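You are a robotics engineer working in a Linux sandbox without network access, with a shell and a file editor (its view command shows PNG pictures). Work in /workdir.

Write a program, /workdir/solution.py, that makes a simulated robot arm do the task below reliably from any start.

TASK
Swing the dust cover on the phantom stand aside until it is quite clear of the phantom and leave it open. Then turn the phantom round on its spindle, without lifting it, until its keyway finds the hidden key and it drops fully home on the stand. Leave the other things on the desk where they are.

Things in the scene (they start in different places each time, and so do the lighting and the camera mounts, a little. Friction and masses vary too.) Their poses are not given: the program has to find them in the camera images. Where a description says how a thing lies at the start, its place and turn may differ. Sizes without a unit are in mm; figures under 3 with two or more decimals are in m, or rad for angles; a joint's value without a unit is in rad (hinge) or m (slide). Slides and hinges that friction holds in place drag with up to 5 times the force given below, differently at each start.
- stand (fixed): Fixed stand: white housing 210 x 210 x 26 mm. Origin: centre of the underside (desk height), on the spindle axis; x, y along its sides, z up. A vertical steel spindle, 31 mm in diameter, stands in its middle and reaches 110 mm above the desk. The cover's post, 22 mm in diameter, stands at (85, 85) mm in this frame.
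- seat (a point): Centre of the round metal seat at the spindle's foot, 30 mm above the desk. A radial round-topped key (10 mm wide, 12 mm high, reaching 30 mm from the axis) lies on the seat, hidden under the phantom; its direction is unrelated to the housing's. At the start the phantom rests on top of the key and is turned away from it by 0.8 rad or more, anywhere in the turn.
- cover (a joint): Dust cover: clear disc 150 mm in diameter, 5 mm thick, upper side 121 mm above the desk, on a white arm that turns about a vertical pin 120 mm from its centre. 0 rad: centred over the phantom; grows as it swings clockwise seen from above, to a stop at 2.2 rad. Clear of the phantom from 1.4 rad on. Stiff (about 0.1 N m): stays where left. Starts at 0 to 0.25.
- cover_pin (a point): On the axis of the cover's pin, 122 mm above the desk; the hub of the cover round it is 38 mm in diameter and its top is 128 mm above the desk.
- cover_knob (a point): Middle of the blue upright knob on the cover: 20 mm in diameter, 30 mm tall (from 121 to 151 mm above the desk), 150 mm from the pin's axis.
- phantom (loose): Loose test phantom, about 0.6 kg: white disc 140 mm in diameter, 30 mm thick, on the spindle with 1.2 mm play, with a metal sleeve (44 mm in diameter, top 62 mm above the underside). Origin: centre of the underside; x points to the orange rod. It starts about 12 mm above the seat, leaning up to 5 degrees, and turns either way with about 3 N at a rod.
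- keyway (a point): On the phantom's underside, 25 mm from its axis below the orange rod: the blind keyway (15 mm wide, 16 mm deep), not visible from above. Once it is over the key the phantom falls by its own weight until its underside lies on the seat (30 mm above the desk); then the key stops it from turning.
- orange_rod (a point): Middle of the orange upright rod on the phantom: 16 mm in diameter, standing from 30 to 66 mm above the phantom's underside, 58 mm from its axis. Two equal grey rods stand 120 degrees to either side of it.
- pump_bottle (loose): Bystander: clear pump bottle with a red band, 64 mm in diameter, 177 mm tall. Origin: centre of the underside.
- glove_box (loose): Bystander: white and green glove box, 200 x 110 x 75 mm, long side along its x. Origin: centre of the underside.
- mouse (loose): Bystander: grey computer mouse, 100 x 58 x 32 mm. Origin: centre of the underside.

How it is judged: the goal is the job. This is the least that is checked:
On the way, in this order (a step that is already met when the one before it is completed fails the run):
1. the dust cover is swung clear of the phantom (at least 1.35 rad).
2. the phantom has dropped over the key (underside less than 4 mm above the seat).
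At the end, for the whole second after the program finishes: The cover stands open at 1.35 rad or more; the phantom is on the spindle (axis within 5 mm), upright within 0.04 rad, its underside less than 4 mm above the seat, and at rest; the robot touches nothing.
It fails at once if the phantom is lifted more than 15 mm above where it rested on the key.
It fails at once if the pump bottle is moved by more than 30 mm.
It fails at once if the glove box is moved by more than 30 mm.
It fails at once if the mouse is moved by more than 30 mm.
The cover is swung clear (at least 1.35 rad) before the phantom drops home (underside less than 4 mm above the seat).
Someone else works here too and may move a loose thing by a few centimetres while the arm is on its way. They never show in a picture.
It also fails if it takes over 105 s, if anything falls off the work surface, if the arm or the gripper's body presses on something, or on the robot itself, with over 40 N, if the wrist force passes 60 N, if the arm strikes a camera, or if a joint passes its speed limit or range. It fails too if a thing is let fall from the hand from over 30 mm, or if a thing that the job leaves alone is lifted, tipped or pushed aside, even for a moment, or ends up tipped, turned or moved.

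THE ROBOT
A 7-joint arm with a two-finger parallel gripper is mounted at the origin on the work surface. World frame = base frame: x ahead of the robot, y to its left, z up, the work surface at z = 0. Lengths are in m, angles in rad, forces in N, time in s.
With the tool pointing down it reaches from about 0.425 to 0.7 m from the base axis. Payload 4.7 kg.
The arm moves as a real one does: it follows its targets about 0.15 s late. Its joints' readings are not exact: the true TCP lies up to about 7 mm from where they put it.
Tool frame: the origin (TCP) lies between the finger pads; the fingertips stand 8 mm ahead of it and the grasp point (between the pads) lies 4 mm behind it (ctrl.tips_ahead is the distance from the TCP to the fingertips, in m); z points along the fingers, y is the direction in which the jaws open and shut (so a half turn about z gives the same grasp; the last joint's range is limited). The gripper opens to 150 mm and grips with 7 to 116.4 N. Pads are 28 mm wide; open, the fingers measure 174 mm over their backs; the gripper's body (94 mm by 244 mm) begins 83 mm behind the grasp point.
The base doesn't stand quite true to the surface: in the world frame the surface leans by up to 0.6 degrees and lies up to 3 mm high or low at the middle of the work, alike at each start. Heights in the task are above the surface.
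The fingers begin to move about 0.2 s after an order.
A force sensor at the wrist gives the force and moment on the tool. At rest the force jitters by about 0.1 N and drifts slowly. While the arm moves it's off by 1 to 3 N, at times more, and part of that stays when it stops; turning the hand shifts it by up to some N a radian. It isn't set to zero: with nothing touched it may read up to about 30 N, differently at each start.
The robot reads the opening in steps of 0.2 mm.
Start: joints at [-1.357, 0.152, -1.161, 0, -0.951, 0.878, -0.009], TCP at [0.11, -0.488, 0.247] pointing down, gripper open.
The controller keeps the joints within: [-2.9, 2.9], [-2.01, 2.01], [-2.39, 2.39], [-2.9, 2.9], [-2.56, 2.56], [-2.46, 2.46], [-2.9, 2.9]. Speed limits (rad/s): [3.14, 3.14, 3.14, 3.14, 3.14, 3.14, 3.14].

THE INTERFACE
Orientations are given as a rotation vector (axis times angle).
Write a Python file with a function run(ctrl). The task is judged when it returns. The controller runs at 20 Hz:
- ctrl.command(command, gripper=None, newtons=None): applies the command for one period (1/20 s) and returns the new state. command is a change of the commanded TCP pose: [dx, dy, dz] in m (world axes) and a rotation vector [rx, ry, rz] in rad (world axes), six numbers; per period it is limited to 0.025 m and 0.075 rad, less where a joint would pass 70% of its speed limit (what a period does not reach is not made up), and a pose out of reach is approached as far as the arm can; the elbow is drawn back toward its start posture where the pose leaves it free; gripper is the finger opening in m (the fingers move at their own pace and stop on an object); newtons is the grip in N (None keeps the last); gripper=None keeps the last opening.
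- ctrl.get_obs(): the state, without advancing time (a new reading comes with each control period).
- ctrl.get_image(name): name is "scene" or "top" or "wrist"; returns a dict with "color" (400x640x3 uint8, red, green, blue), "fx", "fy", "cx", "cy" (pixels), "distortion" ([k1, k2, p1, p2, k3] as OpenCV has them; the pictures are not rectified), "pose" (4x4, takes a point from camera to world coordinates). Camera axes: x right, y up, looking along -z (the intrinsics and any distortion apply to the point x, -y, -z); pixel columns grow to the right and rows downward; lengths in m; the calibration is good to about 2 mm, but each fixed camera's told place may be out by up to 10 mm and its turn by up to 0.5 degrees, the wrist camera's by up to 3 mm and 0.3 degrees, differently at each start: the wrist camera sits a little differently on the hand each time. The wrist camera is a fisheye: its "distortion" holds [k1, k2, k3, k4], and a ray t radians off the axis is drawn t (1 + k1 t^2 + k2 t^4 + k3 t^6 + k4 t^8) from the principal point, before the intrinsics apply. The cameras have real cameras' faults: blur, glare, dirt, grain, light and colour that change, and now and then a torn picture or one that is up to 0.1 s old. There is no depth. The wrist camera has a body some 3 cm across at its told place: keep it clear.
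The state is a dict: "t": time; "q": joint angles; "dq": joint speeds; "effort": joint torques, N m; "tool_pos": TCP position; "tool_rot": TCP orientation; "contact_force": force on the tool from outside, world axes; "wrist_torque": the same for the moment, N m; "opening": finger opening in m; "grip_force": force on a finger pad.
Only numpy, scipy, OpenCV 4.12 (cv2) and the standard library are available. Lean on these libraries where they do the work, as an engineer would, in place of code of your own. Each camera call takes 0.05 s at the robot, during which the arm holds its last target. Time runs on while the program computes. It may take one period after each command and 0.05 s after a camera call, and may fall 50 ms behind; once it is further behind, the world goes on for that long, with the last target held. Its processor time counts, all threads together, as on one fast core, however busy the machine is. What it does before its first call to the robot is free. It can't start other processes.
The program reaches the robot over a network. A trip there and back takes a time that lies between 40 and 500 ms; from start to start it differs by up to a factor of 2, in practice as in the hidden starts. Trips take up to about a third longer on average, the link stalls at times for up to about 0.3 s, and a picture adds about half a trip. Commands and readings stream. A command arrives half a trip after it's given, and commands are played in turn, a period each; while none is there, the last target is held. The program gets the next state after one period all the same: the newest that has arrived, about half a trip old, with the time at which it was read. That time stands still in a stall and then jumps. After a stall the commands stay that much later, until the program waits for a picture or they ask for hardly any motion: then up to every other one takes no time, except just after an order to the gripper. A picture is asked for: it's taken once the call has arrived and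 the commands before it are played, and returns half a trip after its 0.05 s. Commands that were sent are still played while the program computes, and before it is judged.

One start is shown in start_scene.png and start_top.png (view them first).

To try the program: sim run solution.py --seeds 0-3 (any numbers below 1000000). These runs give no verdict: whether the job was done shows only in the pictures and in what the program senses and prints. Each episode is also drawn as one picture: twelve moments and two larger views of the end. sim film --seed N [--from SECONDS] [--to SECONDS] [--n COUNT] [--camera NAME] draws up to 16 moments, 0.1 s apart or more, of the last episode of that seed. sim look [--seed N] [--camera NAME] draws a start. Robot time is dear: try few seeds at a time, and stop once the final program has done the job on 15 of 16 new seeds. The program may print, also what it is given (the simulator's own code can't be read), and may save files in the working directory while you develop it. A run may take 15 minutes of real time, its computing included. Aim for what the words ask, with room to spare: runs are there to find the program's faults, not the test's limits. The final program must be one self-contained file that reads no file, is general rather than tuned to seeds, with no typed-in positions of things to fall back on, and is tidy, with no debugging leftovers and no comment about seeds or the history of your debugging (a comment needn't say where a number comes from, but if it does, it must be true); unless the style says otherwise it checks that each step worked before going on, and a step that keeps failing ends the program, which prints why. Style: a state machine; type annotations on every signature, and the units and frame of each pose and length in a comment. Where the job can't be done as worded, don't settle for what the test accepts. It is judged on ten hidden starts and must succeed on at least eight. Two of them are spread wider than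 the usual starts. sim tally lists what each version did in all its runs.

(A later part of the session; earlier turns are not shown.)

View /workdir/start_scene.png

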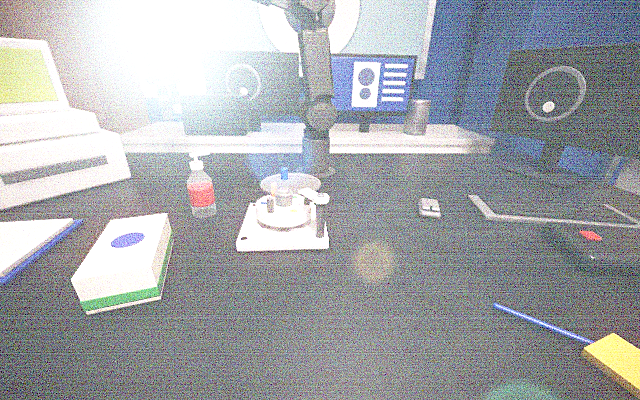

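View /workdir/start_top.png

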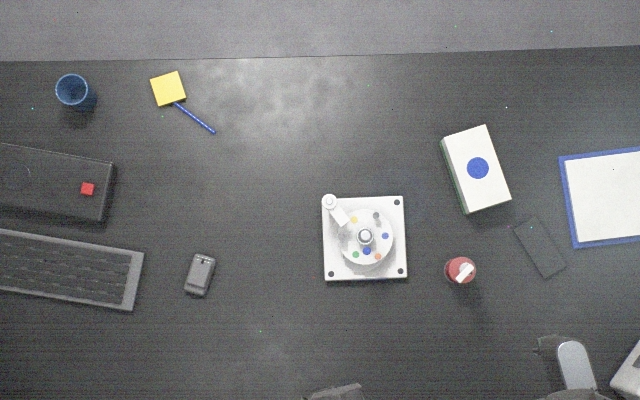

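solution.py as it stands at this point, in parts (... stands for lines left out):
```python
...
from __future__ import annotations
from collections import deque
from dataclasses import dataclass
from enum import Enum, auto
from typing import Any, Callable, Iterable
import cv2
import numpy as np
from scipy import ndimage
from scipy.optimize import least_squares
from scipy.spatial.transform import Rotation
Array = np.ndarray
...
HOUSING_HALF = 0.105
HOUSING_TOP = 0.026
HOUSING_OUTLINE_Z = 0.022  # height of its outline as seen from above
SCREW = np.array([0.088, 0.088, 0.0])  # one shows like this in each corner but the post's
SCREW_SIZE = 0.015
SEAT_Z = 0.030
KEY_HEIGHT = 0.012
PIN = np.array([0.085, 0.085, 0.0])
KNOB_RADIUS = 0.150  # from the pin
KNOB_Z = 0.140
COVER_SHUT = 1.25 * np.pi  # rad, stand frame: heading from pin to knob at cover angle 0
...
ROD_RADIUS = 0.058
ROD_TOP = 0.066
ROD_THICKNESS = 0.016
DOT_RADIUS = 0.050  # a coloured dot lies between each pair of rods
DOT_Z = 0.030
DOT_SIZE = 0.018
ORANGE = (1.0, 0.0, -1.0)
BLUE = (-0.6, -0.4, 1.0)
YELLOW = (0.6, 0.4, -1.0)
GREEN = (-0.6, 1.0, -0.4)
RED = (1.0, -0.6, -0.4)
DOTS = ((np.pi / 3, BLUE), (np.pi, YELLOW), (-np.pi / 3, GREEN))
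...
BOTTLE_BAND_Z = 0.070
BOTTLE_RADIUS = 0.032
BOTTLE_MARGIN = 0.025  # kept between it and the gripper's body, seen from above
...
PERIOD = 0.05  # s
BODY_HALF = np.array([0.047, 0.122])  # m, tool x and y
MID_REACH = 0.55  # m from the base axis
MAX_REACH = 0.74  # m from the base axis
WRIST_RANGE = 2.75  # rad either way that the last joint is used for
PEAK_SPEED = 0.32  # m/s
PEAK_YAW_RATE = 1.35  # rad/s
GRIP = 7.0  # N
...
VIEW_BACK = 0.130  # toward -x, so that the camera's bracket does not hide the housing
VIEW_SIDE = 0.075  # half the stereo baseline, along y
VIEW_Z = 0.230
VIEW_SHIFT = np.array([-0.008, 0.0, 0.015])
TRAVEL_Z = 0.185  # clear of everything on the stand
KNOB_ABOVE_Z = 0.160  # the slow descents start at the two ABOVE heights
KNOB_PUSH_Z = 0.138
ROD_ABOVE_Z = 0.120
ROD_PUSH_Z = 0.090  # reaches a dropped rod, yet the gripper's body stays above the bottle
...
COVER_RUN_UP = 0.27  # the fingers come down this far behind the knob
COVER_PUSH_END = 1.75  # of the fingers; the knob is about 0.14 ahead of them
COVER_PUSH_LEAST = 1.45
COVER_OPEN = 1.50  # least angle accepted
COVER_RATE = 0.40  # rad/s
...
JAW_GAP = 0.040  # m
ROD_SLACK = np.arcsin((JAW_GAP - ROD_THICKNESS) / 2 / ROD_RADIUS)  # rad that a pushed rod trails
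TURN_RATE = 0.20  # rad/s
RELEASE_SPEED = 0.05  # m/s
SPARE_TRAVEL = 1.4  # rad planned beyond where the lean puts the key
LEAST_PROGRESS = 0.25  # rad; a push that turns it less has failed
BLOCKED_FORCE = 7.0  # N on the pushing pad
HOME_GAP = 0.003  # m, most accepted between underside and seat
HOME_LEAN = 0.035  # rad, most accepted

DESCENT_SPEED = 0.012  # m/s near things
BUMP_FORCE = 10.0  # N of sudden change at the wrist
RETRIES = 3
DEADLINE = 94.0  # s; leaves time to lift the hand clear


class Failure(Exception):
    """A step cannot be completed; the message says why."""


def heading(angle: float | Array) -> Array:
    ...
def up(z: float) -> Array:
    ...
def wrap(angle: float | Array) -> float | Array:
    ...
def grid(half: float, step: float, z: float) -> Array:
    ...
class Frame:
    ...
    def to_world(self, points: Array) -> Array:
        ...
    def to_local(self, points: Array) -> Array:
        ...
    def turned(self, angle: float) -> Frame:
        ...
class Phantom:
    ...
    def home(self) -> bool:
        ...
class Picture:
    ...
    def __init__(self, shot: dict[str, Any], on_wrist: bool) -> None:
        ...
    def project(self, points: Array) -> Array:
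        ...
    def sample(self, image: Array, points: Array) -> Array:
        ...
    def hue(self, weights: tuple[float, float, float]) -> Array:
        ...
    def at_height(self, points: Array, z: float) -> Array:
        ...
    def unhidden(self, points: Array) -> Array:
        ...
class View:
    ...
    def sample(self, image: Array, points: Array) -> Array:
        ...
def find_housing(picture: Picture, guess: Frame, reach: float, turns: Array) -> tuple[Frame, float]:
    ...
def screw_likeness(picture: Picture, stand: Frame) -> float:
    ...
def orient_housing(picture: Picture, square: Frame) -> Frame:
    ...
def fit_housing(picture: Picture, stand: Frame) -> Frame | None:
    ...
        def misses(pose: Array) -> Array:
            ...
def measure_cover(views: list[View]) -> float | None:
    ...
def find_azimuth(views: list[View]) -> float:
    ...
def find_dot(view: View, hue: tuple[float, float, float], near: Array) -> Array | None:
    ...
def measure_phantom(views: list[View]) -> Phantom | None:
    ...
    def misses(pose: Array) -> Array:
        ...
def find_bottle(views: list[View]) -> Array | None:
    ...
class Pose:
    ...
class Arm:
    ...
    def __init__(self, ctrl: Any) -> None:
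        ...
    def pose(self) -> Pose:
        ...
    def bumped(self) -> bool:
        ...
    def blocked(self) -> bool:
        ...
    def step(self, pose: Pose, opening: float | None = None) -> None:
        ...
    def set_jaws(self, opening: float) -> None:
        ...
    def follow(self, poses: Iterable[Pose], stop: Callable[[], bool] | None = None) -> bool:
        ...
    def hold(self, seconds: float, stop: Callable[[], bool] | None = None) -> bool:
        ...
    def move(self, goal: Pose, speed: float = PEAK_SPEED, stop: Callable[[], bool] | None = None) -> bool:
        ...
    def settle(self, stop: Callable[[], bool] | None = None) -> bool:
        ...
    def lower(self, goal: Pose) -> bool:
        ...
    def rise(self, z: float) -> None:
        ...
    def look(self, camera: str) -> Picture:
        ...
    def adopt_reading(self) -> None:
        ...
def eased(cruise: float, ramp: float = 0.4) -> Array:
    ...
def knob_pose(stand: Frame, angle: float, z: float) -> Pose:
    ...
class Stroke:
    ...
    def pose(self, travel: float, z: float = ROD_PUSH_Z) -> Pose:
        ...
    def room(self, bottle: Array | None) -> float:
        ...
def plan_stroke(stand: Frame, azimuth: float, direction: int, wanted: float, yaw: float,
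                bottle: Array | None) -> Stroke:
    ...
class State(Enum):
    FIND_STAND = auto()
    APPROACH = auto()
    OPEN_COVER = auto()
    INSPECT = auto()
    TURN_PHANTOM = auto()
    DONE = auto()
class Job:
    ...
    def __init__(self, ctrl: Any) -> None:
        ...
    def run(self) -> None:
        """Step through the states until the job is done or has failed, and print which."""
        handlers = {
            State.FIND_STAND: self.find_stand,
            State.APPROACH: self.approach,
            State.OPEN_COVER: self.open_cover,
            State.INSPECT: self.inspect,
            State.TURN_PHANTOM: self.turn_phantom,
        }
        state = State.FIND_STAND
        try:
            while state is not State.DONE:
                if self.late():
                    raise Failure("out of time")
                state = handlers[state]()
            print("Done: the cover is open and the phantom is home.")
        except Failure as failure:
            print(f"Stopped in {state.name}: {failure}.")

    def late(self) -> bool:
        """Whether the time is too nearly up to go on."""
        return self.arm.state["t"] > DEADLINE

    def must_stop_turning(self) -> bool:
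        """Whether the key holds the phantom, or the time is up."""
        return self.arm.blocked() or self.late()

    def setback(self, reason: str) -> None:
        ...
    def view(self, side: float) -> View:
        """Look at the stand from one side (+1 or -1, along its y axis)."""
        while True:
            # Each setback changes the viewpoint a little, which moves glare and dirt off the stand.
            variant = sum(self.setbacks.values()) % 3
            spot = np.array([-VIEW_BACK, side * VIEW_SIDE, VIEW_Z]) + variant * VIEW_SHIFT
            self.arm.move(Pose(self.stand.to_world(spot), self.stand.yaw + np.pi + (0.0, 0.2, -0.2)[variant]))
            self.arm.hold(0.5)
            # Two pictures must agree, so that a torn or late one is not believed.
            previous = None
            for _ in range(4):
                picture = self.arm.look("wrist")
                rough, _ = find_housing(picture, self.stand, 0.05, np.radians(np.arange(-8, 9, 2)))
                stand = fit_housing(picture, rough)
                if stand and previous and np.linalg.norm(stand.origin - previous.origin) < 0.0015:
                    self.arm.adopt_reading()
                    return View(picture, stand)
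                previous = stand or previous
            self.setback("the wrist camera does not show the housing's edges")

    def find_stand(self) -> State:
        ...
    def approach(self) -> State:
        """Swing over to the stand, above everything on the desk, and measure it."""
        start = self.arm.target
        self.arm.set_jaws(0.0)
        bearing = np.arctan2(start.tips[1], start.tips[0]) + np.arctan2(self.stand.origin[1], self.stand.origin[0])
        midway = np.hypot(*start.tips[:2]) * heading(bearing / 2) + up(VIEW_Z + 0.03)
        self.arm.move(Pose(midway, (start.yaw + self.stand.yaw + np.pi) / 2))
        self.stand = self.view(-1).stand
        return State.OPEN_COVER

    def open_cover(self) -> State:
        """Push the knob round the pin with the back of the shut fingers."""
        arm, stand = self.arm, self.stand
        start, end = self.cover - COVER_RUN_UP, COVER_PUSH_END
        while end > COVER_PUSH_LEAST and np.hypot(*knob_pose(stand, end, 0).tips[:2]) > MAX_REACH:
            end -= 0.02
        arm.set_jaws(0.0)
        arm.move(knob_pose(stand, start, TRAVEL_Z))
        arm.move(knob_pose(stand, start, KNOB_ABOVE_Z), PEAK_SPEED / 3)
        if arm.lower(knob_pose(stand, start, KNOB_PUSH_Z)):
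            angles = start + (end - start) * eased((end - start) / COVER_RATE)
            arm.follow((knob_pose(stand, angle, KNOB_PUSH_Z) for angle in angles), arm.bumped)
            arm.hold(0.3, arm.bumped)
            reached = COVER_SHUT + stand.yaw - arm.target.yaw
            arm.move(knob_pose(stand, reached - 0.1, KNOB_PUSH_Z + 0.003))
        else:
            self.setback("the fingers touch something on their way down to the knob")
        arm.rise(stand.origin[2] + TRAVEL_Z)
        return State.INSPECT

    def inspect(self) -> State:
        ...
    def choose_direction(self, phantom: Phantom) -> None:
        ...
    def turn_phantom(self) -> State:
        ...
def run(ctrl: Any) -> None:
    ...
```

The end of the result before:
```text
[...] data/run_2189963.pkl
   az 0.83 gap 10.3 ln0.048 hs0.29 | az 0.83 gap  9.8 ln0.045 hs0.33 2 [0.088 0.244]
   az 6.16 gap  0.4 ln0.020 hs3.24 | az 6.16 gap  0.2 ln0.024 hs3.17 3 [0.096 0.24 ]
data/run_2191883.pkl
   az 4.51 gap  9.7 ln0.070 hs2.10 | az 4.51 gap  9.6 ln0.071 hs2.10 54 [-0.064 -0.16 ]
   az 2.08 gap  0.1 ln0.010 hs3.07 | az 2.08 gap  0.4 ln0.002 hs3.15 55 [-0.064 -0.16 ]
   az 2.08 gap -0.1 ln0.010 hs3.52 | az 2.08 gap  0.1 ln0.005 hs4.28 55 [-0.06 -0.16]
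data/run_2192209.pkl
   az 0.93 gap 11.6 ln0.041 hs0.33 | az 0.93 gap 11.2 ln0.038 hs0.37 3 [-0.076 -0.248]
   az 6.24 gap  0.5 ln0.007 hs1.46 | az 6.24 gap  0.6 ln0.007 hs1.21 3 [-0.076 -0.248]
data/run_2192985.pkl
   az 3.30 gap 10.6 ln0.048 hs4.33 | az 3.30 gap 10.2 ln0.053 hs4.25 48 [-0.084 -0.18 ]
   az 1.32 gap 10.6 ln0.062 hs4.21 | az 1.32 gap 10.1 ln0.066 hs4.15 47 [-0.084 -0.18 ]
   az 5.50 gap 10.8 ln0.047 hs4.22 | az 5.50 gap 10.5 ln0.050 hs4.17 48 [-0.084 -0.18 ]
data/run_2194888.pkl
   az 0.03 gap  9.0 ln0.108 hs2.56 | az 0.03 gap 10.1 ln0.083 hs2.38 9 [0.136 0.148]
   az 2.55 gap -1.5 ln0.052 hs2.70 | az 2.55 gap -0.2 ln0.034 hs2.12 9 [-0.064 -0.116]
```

```bash
cd /workdir; python3 - <<'E'
s=open('solution.py').read()
def rep(a,b):
    global s
    assert s.count(a)>=1,a
    s=s.replace(a,b)
rep("DEADLINE = 94.0  # s; leaves time to lift the hand clear\n","LAST_START = 90.0  # s; no state is begun or retried later\nLAST_TURN = 99.0  # s; leaves time to lift the hand clear\n")
rep('''                if self.late():
                    raise Failure("out of time")
''','''                self.check_time()
''')
rep('''    def late(self) -> bool:
        """Whether the time is too nearly up to go on."""
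        return self.arm.state["t"] > DEADLINE
''','''    def check_time(self) -> None:
        """Give up if the time is too nearly up to begin anything."""
        if self.arm.state["t"] > LAST_START:
            raise Failure("out of time")
''')
rep("self.arm.blocked() or self.late()",'self.arm.blocked() or self.arm.state["t"] > LAST_TURN')
rep('''            self.setback("the wrist camera does not show the housing's edges")
''','''            self.setback("the wrist camera does not show the housing's edges")
            self.check_time()
''')
rep("DESCENT_SPEED =","# Safety.\nDESCENT_SPEED =")
rep("RETRIES = 3","RETRIES = 3  # of each kind of setback")
rep("            arm.hold(0.3, arm.bumped)\n","            arm.hold(0.3, arm.bumped)\n            # Back off the knob before rising.\n")
rep('''        arm.set_jaws(0.0)
        arm.move(knob_pose(stand, start, TRAVEL_Z))''','''        arm.set_jaws(0.0)
        arm.move(knob_pose(stand, start, TRAVEL_Z))''')
open('solution.py','w').write(s)
E
python3 -m pyflakes solution.py; awk 'length>115' solution.py; sed -n '1,125p;500,720p' solution.py
```

```text
"""Swing the dust cover open, then turn the phantom until it drops over its key.

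The top camera finds the stand roughly and the wrist camera measures it, the cover and the
phantom. The shut fingers push the cover's knob round its pin. The half-open jaws then straddle
a rod and push it round the spindle without gripping it, so that the phantom is free to fall.

Units are m, rad, N and s throughout. Frames:
  world    the robot's base frame, as the arm's readings give it;
  stand    origin at the centre of the housing's underside, z up, the post toward (+x, +y);
  phantom  origin at the centre of its underside, z up, x toward the orange rod;
  tool     origin at the TCP. The hand always points down; its yaw is the heading of its x axis.
An azimuth is an angle about the spindle in the stand frame, anticlockwise from x.
"""
from __future__ import annotations

from collections import deque
from dataclasses import dataclass
from enum import Enum, auto
from typing import Any, Callable, Iterable

import cv2
import numpy as np
from scipy import ndimage
from scipy.optimize import least_squares
from scipy.spatial.transform import Rotation

Array = np.ndarray

# Stand and cover: m, stand frame.
HOUSING_HALF = 0.105
HOUSING_TOP = 0.026
HOUSING_OUTLINE_Z = 0.022  # height of its outline as seen from above
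SCREW = np.array([0.088, 0.088, 0.0])  # one shows like this in each corner but the post's
SCREW_SIZE = 0.015
SEAT_Z = 0.030
KEY_HEIGHT = 0.012
PIN = np.array([0.085, 0.085, 0.0])
KNOB_RADIUS = 0.150  # from the pin
KNOB_Z = 0.140
COVER_SHUT = 1.25 * np.pi  # rad, stand frame: heading from pin to knob at cover angle 0

# Phantom: m and rad, phantom frame. Hues are weights on red, green and blue.
ROD_RADIUS = 0.058
ROD_TOP = 0.066
ROD_THICKNESS = 0.016
DOT_RADIUS = 0.050  # a coloured dot lies between each pair of rods
DOT_Z = 0.030
DOT_SIZE = 0.018
ORANGE = (1.0, 0.0, -1.0)
BLUE = (-0.6, -0.4, 1.0)
YELLOW = (0.6, 0.4, -1.0)
GREEN = (-0.6, 1.0, -0.4)
RED = (1.0, -0.6, -0.4)
DOTS = ((np.pi / 3, BLUE), (np.pi, YELLOW), (-np.pi / 3, GREEN))

# Pump bottle: m, heights above the desk.
BOTTLE_BAND_Z = 0.070
BOTTLE_RADIUS = 0.032
BOTTLE_MARGIN = 0.025  # kept between it and the gripper's body, seen from above

# Robot.
PERIOD = 0.05  # s
BODY_HALF = np.array([0.047, 0.122])  # m, tool x and y
MID_REACH = 0.55  # m from the base axis
MAX_REACH = 0.74  # m from the base axis
WRIST_RANGE = 2.75  # rad either way that the last joint is used for
PEAK_SPEED = 0.32  # m/s
PEAK_YAW_RATE = 1.35  # rad/s
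GRIP = 7.0  # N

# Fingertip positions: m, stand frame.
VIEW_BACK = 0.130  # toward -x, so that the camera's bracket does not hide the housing
VIEW_SIDE = 0.075  # half the stereo baseline, along y
VIEW_Z = 0.230
VIEW_SHIFT = np.array([-0.008, 0.0, 0.015])
TRAVEL_Z = 0.185  # clear of everything on the stand
KNOB_ABOVE_Z = 0.160  # the slow descents start at the two ABOVE heights
KNOB_PUSH_Z = 0.138
ROD_ABOVE_Z = 0.120
ROD_PUSH_Z = 0.090  # reaches a dropped rod, yet the gripper's body stays above the bottle

# Opening the cover: rad about the pin.
COVER_RUN_UP = 0.27  # the fingers come down this far behind the knob
COVER_PUSH_END = 1.75  # of the fingers; the knob is about 0.14 ahead of them
COVER_PUSH_LEAST = 1.45
COVER_OPEN = 1.50  # least angle accepted
COVER_RATE = 0.40  # rad/s

# Turning the phantom.
JAW_GAP = 0.040  # m
ROD_SLACK = np.arcsin((JAW_GAP - ROD_THICKNESS) / 2 / ROD_RADIUS)  # rad that a pushed rod trails
TURN_RATE = 0.20  # rad/s
RELEASE_SPEED = 0.05  # m/s
SPARE_TRAVEL = 1.4  # rad planned beyond where the lean puts the key
LEAST_PROGRESS = 0.25  # rad; a push that turns it less has failed
BLOCKED_FORCE = 7.0  # N on the pushing pad
HOME_GAP = 0.003  # m, most accepted between underside and seat
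HOME_LEAN = 0.035  # rad, most accepted

# Safety.
DESCENT_SPEED = 0.012  # m/s near things
BUMP_FORCE = 10.0  # N of sudden change at the wrist
RETRIES = 3  # of each kind of setback
LAST_START = 90.0  # s; no state is begun or retried later
LAST_TURN = 99.0  # s; leaves time to lift the hand clear


class Failure(Exception):
    """A step cannot be completed; the message says why."""


def heading(angle: float | Array) -> Array:
    """Horizontal unit vectors (..., 3) at the given angles (rad) from x."""
    angle = np.asarray(angle, float)
    return np.stack([np.cos(angle), np.sin(angle), np.zeros_like(angle)], axis=-1)


def up(z: float) -> Array:
    """The vertical vector of length z (m)."""
    return np.array([0.0, 0.0, z])


def wrap(angle: float | Array) -> float | Array:
    """The same angle in [-pi, pi)."""
    return (angle + np.pi) % (2 * np.pi) - np.pi
    """The hand on the knob's arc at a cover angle (rad), tips at z (m, stand frame)."""
    outward = COVER_SHUT - angle
    return Pose(stand.to_world(PIN + KNOB_RADIUS * heading(outward) + up(z)), stand.yaw + outward)


@dataclass(frozen=True)
class Stroke:
    """One push of one rod, with the jaws opening along the rods' circle."""

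    stand: Frame
    azimuth: float  # rad, where the rod starts
    yaw: float  # rad, world: the hand's yaw there
    direction: int  # +1 anticlockwise, -1 clockwise

    def pose(self, travel: float, z: float = ROD_PUSH_Z) -> Pose:
        """The hand after travel (rad) along the stroke, tips at z (m, stand frame)."""
        turn = self.direction * travel
        return Pose(self.stand.to_world(ROD_RADIUS * heading(self.azimuth + turn) + up(z)), self.yaw + turn)

    def room(self, bottle: Array | None) -> float:
        """Travel (rad) possible before the last joint runs out or the body nears the bottle (m, stand frame)."""
        travels = np.arange(0, 2 * np.pi, 0.02)
        azimuths = self.azimuth + self.direction * travels
        tips = ROD_RADIUS * heading(azimuths)
        x, y, _ = self.stand.to_world(tips).T
        free = np.abs(np.pi + np.arctan2(y, x) - self.yaw - self.direction * travels) < WRIST_RANGE
        if bottle is not None:
            axes = np.stack([heading(azimuths), heading(azimuths + np.pi / 2)], axis=1)
            outside = np.maximum(np.abs(np.einsum("nij,nj->ni", axes, bottle - tips)) - BODY_HALF, 0)
            clear = np.linalg.norm(outside, axis=1) > BOTTLE_RADIUS + BOTTLE_MARGIN
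            # The side away from the bottle is always allowed, so that some rod can be pushed on.
            far_side = np.abs(wrap(azimuths - np.arctan2(-bottle[1], -bottle[0]))) < np.pi / 3 + 0.3
            free &= clear | far_side
        return float(travels[-1] if free.all() else travels[free.argmin()])


def plan_stroke(stand: Frame, azimuth: float, direction: int, wanted: float, yaw: float,
                bottle: Array | None) -> Stroke:
    """Choose the rod and grasp with room for the wanted travel (rad), else with the most room.

    azimuth (rad) is the orange rod's and bottle is in m, stand frame. Among equals, the stroke that
    starts nearest to the hand's present yaw (rad, world) wins.
    """
    strokes = []
    for rod in azimuth + np.arange(3) * 2 * np.pi / 3:
        for half_turns in range(-1, 3):
            strokes.append(Stroke(stand, rod, (stand.yaw + rod) % np.pi + half_turns * np.pi, direction))
    return strokes[np.argmax([min(s.room(bottle), wanted) - 0.02 * abs(s.yaw - yaw) for s in strokes])]


# -------------------------------------------------------------------------------- state machine


class State(Enum):
    FIND_STAND = auto()
    APPROACH = auto()
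    OPEN_COVER = auto()
    INSPECT = auto()
    TURN_PHANTOM = auto()
    DONE = auto()


class Job:
    """The task as a state machine: each handler acts, checks its result and names the next state."""

    def __init__(self, ctrl: Any) -> None:
        self.arm = Arm(ctrl)
        self.stand: Frame | None = None
        self.bottle: Array | None = None  # m, stand frame
        self.cover = 0.0  # rad; the least it can be until it is measured
        self.phantom: Phantom | None = None  # at the last inspection
        self.direction = 0  # of turning: +1 anticlockwise, -1 clockwise
        self.pushed = False  # since the last inspection
        self.seems_home = False  # the finger was stopped, or the last inspection said so
        self.setbacks: dict[str, int] = {}

    def run(self) -> None:
        """Step through the states until the job is done or has failed, and print which."""
        handlers = {
            State.FIND_STAND: self.find_stand,
            State.APPROACH: self.approach,
            State.OPEN_COVER: self.open_cover,
            State.INSPECT: self.inspect,
            State.TURN_PHANTOM: self.turn_phantom,
        }
        state = State.FIND_STAND
        try:
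            while state is not State.DONE:
                self.check_time()
                state = handlers[state]()
            print("Done: the cover is open and the phantom is home.")
        except Failure as failure:
            print(f"Stopped in {state.name}: {failure}.")

    def check_time(self) -> None:
        """Give up if the time is too nearly up to begin anything."""
        if self.arm.state["t"] > LAST_START:
            raise Failure("out of time")

    def must_stop_turning(self) -> bool:
        """Whether the key holds the phantom, or the time is up."""
        return self.arm.blocked() or self.arm.state["t"] > LAST_TURN

    def setback(self, reason: str) -> None:
        """Report a step that did not work, and give up once that has happened too often."""
        self.setbacks[reason] = self.setbacks.get(reason, 0) + 1
        if self.setbacks[reason] > RETRIES:
            raise Failure(reason)
        print(f"Trying again: {reason}.")

    def view(self, side: float) -> View:
        """Look at the stand from one side (+1 or -1, along its y axis)."""
        while True:
            # Each setback changes the viewpoint a little, which moves glare and dirt off the stand.
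            variant = sum(self.setbacks.values()) % 3
            spot = np.array([-VIEW_BACK, side * VIEW_SIDE, VIEW_Z]) + variant * VIEW_SHIFT
            self.arm.move(Pose(self.stand.to_world(spot), self.stand.yaw + np.pi + (0.0, 0.2, -0.2)[variant]))
            self.arm.hold(0.5)
            # Two pictures must agree, so that a torn or late one is not believed.
            previous = None
            for _ in range(4):
                picture = self.arm.look("wrist")
                rough, _ = find_housing(picture, self.stand, 0.05, np.radians(np.arange(-8, 9, 2)))
                stand = fit_housing(picture, rough)
                if stand and previous and np.linalg.norm(stand.origin - previous.origin) < 0.0015:
                    self.arm.adopt_reading()
                    return View(picture, stand)
                previous = stand or previous
            self.setback("the wrist camera does not show the housing's edges")
            self.check_time()

    def find_stand(self) -> State:
        """Search the arm's workspace in the top picture."""
        workspace = Frame(MID_REACH * heading(0.0), 0.0)
        picture = self.arm.look("top")
        square, score = find_housing(picture, workspace, 0.30, np.radians(np.arange(-45, 45, 3)))
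        if score < 0.5:
            self.setback("the top camera does not show the stand")
            return State.FIND_STAND
        self.stand = orient_housing(picture, square)
        return State.APPROACH

    def approach(self) -> State:
        """Swing over to the stand, above everything on the desk, and measure it."""
        start = self.arm.target
        self.arm.set_jaws(0.0)
        bearing = np.arctan2(start.tips[1], start.tips[0]) + np.arctan2(self.stand.origin[1], self.stand.origin[0])
        midway = np.hypot(*start.tips[:2]) * heading(bearing / 2) + up(VIEW_Z + 0.03)
        self.arm.move(Pose(midway, (start.yaw + self.stand.yaw + np.pi) / 2))
        self.stand = self.view(-1).stand
        return State.OPEN_COVER

    def open_cover(self) -> State:
        """Push the knob round the pin with the back of the shut fingers."""
        arm, stand = self.arm, self.stand
        start, end = self.cover - COVER_RUN_UP, COVER_PUSH_END
        while end > COVER_PUSH_LEAST and np.hypot(*knob_pose(stand, end, 0).tips[:2]) > MAX_REACH:
            end -= 0.02
        arm.set_jaws(0.0)
        arm.move(knob_pose(stand, start, TRAVEL_Z))
        arm.move(knob_pose(stand, start, KNOB_ABOVE_Z), PEAK_SPEED / 3)
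        if arm.lower(knob_pose(stand, start, KNOB_PUSH_Z)):
            angles = start + (end - start) * eased((end - start) / COVER_RATE)
            arm.follow((knob_pose(stand, angle, KNOB_PUSH_Z) for angle in angles), arm.bumped)
            arm.hold(0.3, arm.bumped)
            # Back off the knob before rising.
            reached = COVER_SHUT + stand.yaw - arm.target.yaw
            arm.move(knob_pose(stand, reached - 0.1, KNOB_PUSH_Z + 0.003))
        else:
            self.setback("the fingers touch something on their way down to the knob")
        arm.rise(stand.origin[2] + TRAVEL_Z)
        return State.INSPECT

    def inspect(self) -> State:
        """Measure cover, phantom and bottle from two sides, and decide what is left to do."""
        near_side = 1 if self.stand.to_local(self.arm.target.tips)[1] > 0 else -1
        views = [self.view(near_side), self.view(-near_side)]
        first, second = (view.stand for view in views)
        self.stand = Frame((first.origin + second.origin) / 2, (first.yaw + second.yaw) / 2)
        cover = measure_cover(views)
        if cover is None:
            self.setback("the cover's knob is not seen")
            return State.INSPECT
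        self.cover = cover
        if cover < COVER_OPEN:
            self.setback("the cover is not open far enough")
            return State.OPEN_COVER
        phantom = measure_phantom(views)
        if phantom is None:
            self.setback("the phantom's dots are not seen")
            return State.INSPECT
        print(f"Cover at {cover:.2f} rad; phantom {1000 * phantom.gap:.1f} mm above the seat, "
              f"leaning {phantom.lean:.3f} rad.")
        if phantom.home:
            # The key's stop, felt by the finger, or a second inspection must bear this out.
            confirmed, self.seems_home = self.seems_home, True
            return State.DONE if confirmed else State.INSPECT
        self.choose_direction(phantom)
        self.phantom, self.bottle = phantom, find_bottle(views)
        self.pushed = self.seems_home = False
        return State.TURN_PHANTOM

    def choose_direction(self, phantom: Phantom) -> None:
        """Decide which way to turn a phantom that is not home, and judge the last push."""
        if not self.direction:
            # The key props the phantom up, so it lies roughly under the high side.
            self.direction = 1 if wrap(phantom.high_side - phantom.azimuth) > 0 else -1
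        if not self.pushed:
            return
        if phantom.gap < KEY_HEIGHT / 2:
            self.setback("the phantom is caught part of the way down")
            self.direction = -self.direction
        elif abs(wrap(phantom.azimuth - self.phantom.azimuth)) < LEAST_PROGRESS:
            self.setback("the phantom does not turn")
            self.direction = -self.direction

    def turn_phantom(self) -> State:
        """Push one rod round until the key stops it or the hand runs out of room."""
        arm, phantom = self.arm, self.phantom
        wanted = self.direction * (phantom.high_side - phantom.azimuth) % (2 * np.pi) + SPARE_TRAVEL
        stroke = plan_stroke(self.stand, phantom.azimuth, self.direction, wanted, arm.target.yaw, self.bottle)
```

```bash
cd /workdir; sim run solution.py --seeds 7100-7103 | grep -v drawn
```

```text
seed 7100: ran (50.94 s, 0.22 s of it while the program computed)
  peaks (forces smoothed over 0.04 s; joint_speed as a share of its limit): {'wrist_N': 12.82, 'joint_speed': 0.51}
  printed:
    Cover at 1.90 rad; phantom 10.0 mm above the seat, leaning 0.057 rad.
    Cover at 1.90 rad; phantom -0.5 mm above the seat, leaning 0.008 rad.
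    Done: the cover is open and the phantom is home.
seed 7101: ran (44.86 s, 0.21 s of it while the program computed)
  peaks (forces smoothed over 0.04 s; joint_speed as a share of its limit): {'wrist_N': 14.31, 'joint_speed': 0.46}
  printed:
    Cover at 1.92 rad; phantom 10.9 mm above the seat, leaning 0.037 rad.
    Cover at 1.91 rad; phantom -0.2 mm above the seat, leaning 0.010 rad.
    Done: the cover is open and the phantom is home.
seed 7102: ran (46.08 s, 0.2 s of it while the program computed)
  peaks (forces smoothed over 0.04 s; joint_speed as a share of its limit): {'wrist_N': 13.15, 'joint_speed': 0.58}
  printed:
    Cover at 1.90 rad; phantom 9.6 mm above the seat, leaning 0.069 rad.
    Cover at 1.90 rad; phantom 0.1 mm above the seat, leaning 0.008 rad.
    Done: the cover is open and the phantom is home.
seed 7103: ran (42.97 s, 0.2 s of it while the program computed)
  peaks (forces smoothed over 0.04 s; joint_speed as a share of its limit): {'wrist_N': 12.76, 'joint_speed': 0.53}
  printed:
    Cover at 1.90 rad; phantom 11.2 mm above the seat, leaning 0.040 rad.
    Cover at 1.90 rad; phantom 0.3 mm above the seat, leaning 0.010 rad.
    Done: the cover is open and the phantom is home.
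4 run
```

```bash
cd /workdir; sim run solution.py --seeds 7104-7107 | grep -v drawn
```

```text
seed 7104: ran (40.45 s, 0.24 s of it while the program computed)
  peaks (forces smoothed over 0.04 s; joint_speed as a share of its limit): {'wrist_N': 12.86, 'joint_speed': 0.52}
  printed:
    Cover at 1.88 rad; phantom 10.5 mm above the seat, leaning 0.046 rad.
    Cover at 1.88 rad; phantom 0.3 mm above the seat, leaning 0.011 rad.
    Done: the cover is open and the phantom is home.
seed 7105: ran (43.84 s, 0.25 s of it while the program computed)
  peaks (forces smoothed over 0.04 s; joint_speed as a share of its limit): {'wrist_N': 13.17, 'joint_speed': 0.53}
  printed:
    Cover at 1.89 rad; phantom 10.4 mm above the seat, leaning 0.044 rad.
    Cover at 1.89 rad; phantom 0.1 mm above the seat, leaning 0.017 rad.
    Done: the cover is open and the phantom is home.
seed 7106: ran (45.45 s, 0.28 s of it while the program computed)
  peaks (forces smoothed over 0.04 s; joint_speed as a share of its limit): {'wrist_N': 14.64, 'joint_speed': 0.5}
  printed:
    Cover at 1.92 rad; phantom 11.1 mm above the seat, leaning 0.048 rad.
    Cover at 1.92 rad; phantom 0.6 mm above the seat, leaning 0.009 rad.
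    Done: the cover is open and the phantom is home.
seed 7107: ran (41.82 s, 0.28 s of it while the program computed)
  peaks (forces smoothed over 0.04 s; joint_speed as a share of its limit): {'wrist_N': 13.38, 'joint_speed': 0.58}
  printed:
    Cover at 1.92 rad; phantom 10.8 mm above the seat, leaning 0.055 rad.
    Cover at 1.92 rad; phantom 1.0 mm above the seat, leaning 0.009 rad.
    Done: the cover is open and the phantom is home.
4 run
```

```bash
cd /workdir; sim run solution.py --seeds 7108-7111 | grep -v drawn
```

```text
seed 7108: ran (43.03 s, 0.2 s of it while the program computed)
  peaks (forces smoothed over 0.04 s; joint_speed as a share of its limit): {'wrist_N': 14.29, 'joint_speed': 0.57}
  printed:
    Cover at 1.91 rad; phantom 10.9 mm above the seat, leaning 0.058 rad.
    Cover at 1.91 rad; phantom 0.3 mm above the seat, leaning 0.008 rad.
    Done: the cover is open and the phantom is home.
seed 7109: ran (64.56 s, 0.28 s of it while the program computed)
  peaks (forces smoothed over 0.04 s; joint_speed as a share of its limit): {'wrist_N': 12.94, 'joint_speed': 0.54}
  printed:
    Cover at 1.92 rad; phantom 11.1 mm above the seat, leaning 0.067 rad.
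    Cover at 1.92 rad; phantom 11.1 mm above the seat, leaning 0.066 rad.
    Cover at 1.93 rad; phantom 0.6 mm above the seat, leaning 0.005 rad.
    Done: the cover is open and the phantom is home.
seed 7110: ran (47.2 s, 0.25 s of it while the program computed)
  peaks (forces smoothed over 0.04 s; joint_speed as a share of its limit): {'wrist_N': 11.27, 'joint_speed': 0.55}
  printed:
    Cover at 1.92 rad; phantom 9.8 mm above the seat, leaning 0.067 rad.
    Cover at 1.93 rad; phantom 0.1 mm above the seat, leaning 0.008 rad.
    Done: the cover is open and the phantom is home.
seed 7111: ran (48.13 s, 0.25 s of it while the program computed)
  peaks (forces smoothed over 0.04 s; joint_speed as a share of its limit): {'wrist_N': 11.79, 'joint_speed': 0.49}
  printed:
    Cover at 1.90 rad; phantom 9.8 mm above the seat, leaning 0.069 rad.
    Cover at 1.90 rad; phantom -0.1 mm above the seat, leaning 0.007 rad.
    Done: the cover is open and the phantom is home.
4 run
```

```bash
cd /workdir; sim run solution.py --seeds 7112-7115 | grep -v drawn; sim tally; python3 -c "
import cv2,numpy as np,glob
T=[]
for s in range(7100,7116):
    a=cv2.imread(glob.glob(f'pics/film_*_{s}.png')[0]); t=np.hstack([a[40:200,0:300],a[490:650,900:1200]]); t=cv2.resize(t,None,fx=1.6,fy=1.6,interpolation=cv2.INTER_CUBIC); cv2.putText(t,str(s),(5,245),0,.7,(0,255,255),2); T.append(t)
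cv2.imwrite('m.png',np.vstack([np.hstack(T[i:i+2]) for i in range(0,16,2)]))
"
```

View /workdir/m.png

```text
seed 7112: ran (46.83 s, 0.23 s of it while the program computed)
  peaks (forces smoothed over 0.04 s; joint_speed as a share of its limit): {'wrist_N': 12.92, 'joint_speed': 0.61}
  printed:
    Cover at 1.88 rad; phantom 10.5 mm above the seat, leaning 0.054 rad.
    Cover at 1.88 rad; phantom 1.2 mm above the seat, leaning 0.010 rad.
    Done: the cover is open and the phantom is home.
seed 7113: ran (45.68 s, 0.23 s of it while the program computed)
  peaks (forces smoothed over 0.04 s; joint_speed as a share of its limit): {'wrist_N': 14.15, 'joint_speed': 0.49}
  printed:
    Cover at 1.88 rad; phantom 9.9 mm above the seat, leaning 0.050 rad.
    Cover at 1.87 rad; phantom -0.9 mm above the seat, leaning 0.015 rad.
    Done: the cover is open and the phantom is home.
seed 7114: ran (39.63 s, 0.17 s of it while the program computed)
  peaks (forces smoothed over 0.04 s; joint_speed as a share of its limit): {'wrist_N': 12.27, 'joint_speed': 0.57}
  printed:
    Cover at 1.92 rad; phantom 10.4 mm above the seat, leaning 0.054 rad.
    Cover at 1.93 rad; phantom 0.2 mm above the seat, leaning 0.015 rad.
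    Done: the cover is open and the phantom is home.
seed 7115: ran (50.13 s, 0.25 s of it while the program computed)
  peaks (forces smoothed over 0.04 s; joint_speed as a share of its limit): {'wrist_N': 10.8, 'joint_speed': 0.53}
  printed:
    Cover at 1.89 rad; phantom 10.2 mm above the seat, leaning 0.068 rad.
    Cover at 1.90 rad; phantom 0.0 mm above the seat, leaning 0.013 rad.
    Done: the cover is open and the phantom is home.
4 run
version 1, probe1.py: 1 runs, on seeds 3; peak wrist force 4 N, highest fall 0 mm, largest shift of a thing to be left alone 0 mm
version 2, probe2.py: 1 runs, on seeds 0; peak wrist force 7 N, highest fall 0 mm, largest shift of a thing to be left alone 0 mm
version 3, dev.py: 5 runs, on seeds 0,2,10,18,31; peak wrist force 17 N, highest fall 1 mm, largest shift of a thing to be left alone 0 mm
version 4, dev_touch.py: 3 runs, on seeds 45,71,87; peak wrist force 18 N, highest fall 1 mm, largest shift of a thing to be left alone 0 mm
version 5, dev.py: 2 runs, on seeds 10,114; peak wrist force 14 N, highest fall 1 mm, largest shift of a thing to be left alone 0 mm
version 6, dev_wrong.py: 1 runs, on seeds 31; peak wrist force 13 N, highest fall 1 mm, largest shift of a thing to be left alone 0 mm
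version 7, solution.py: 8 runs, on seeds 5000-5007; peak wrist force 16 N, highest fall 2 mm, largest shift of a thing to be left alone 0 mm
version 8, dev_short.py: 1 runs, on seeds 5007; peak wrist force 14 N, highest fall 1 mm, largest shift of a thing to be left alone 0 mm
version 9, solution.py as it stands: 16 runs, on seeds 7100-7115; peak wrist force 15 N, highest fall 2 mm, largest shift of a thing to be left alone 0 mm
```

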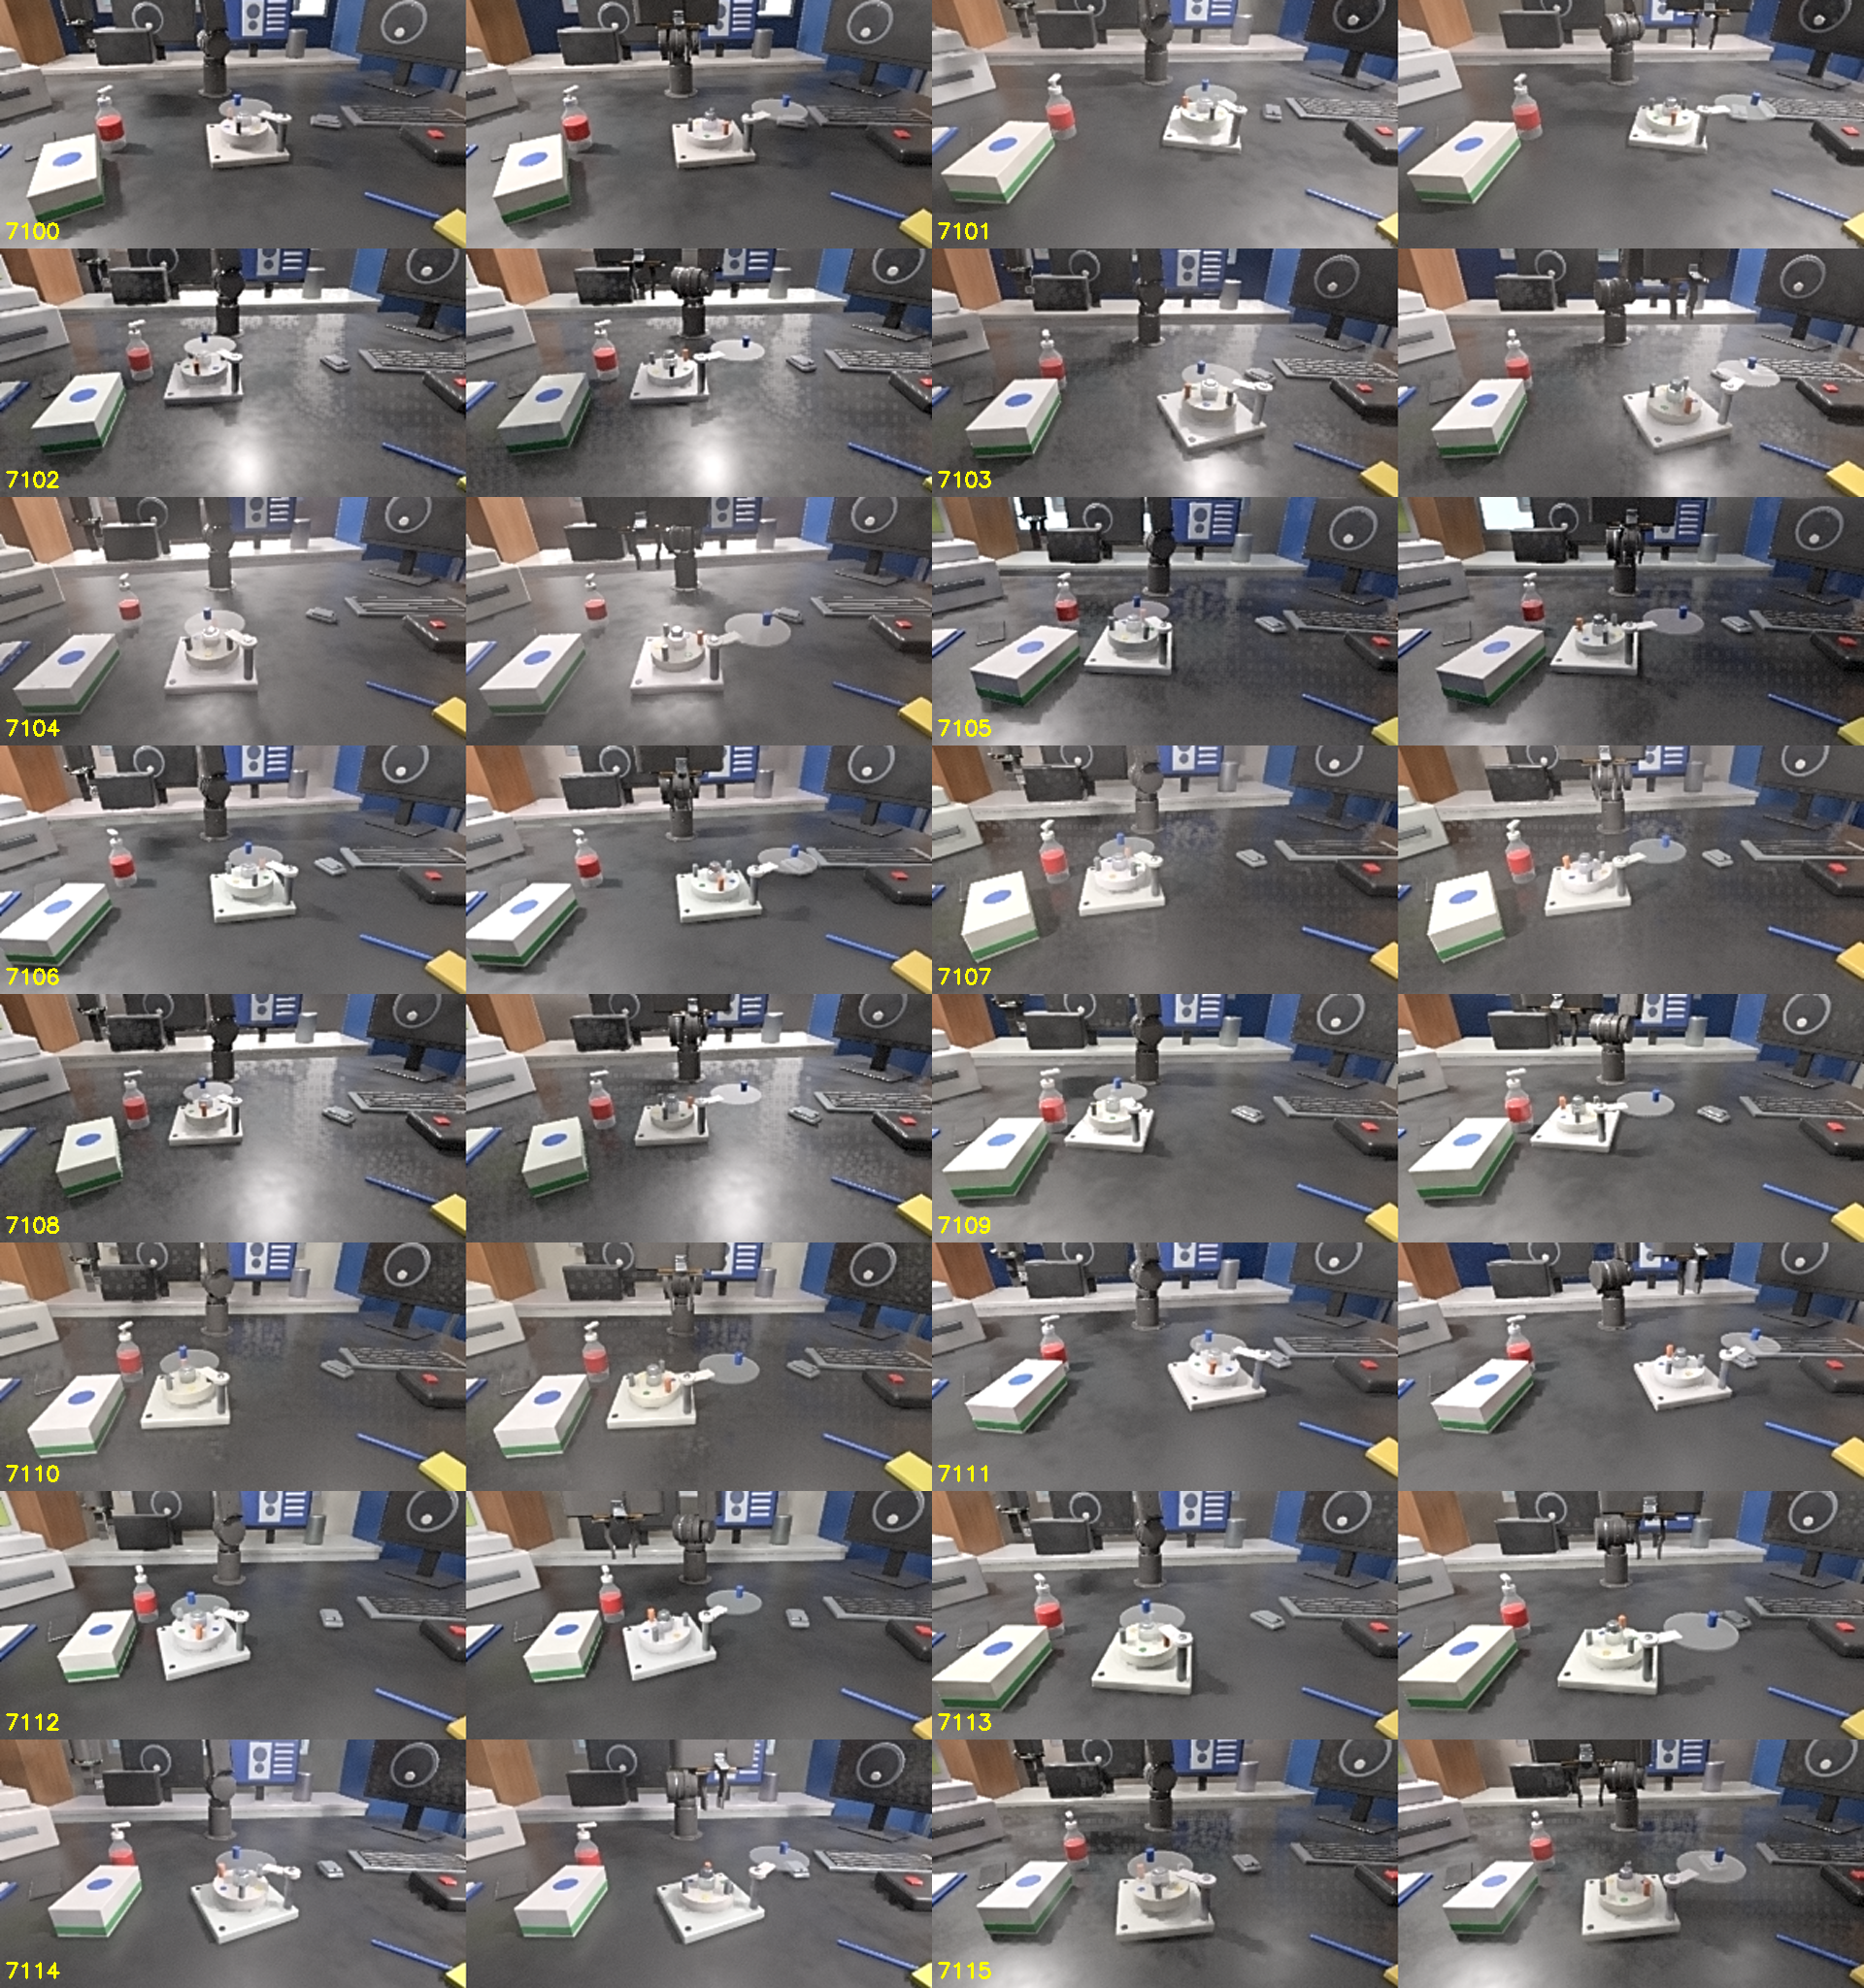

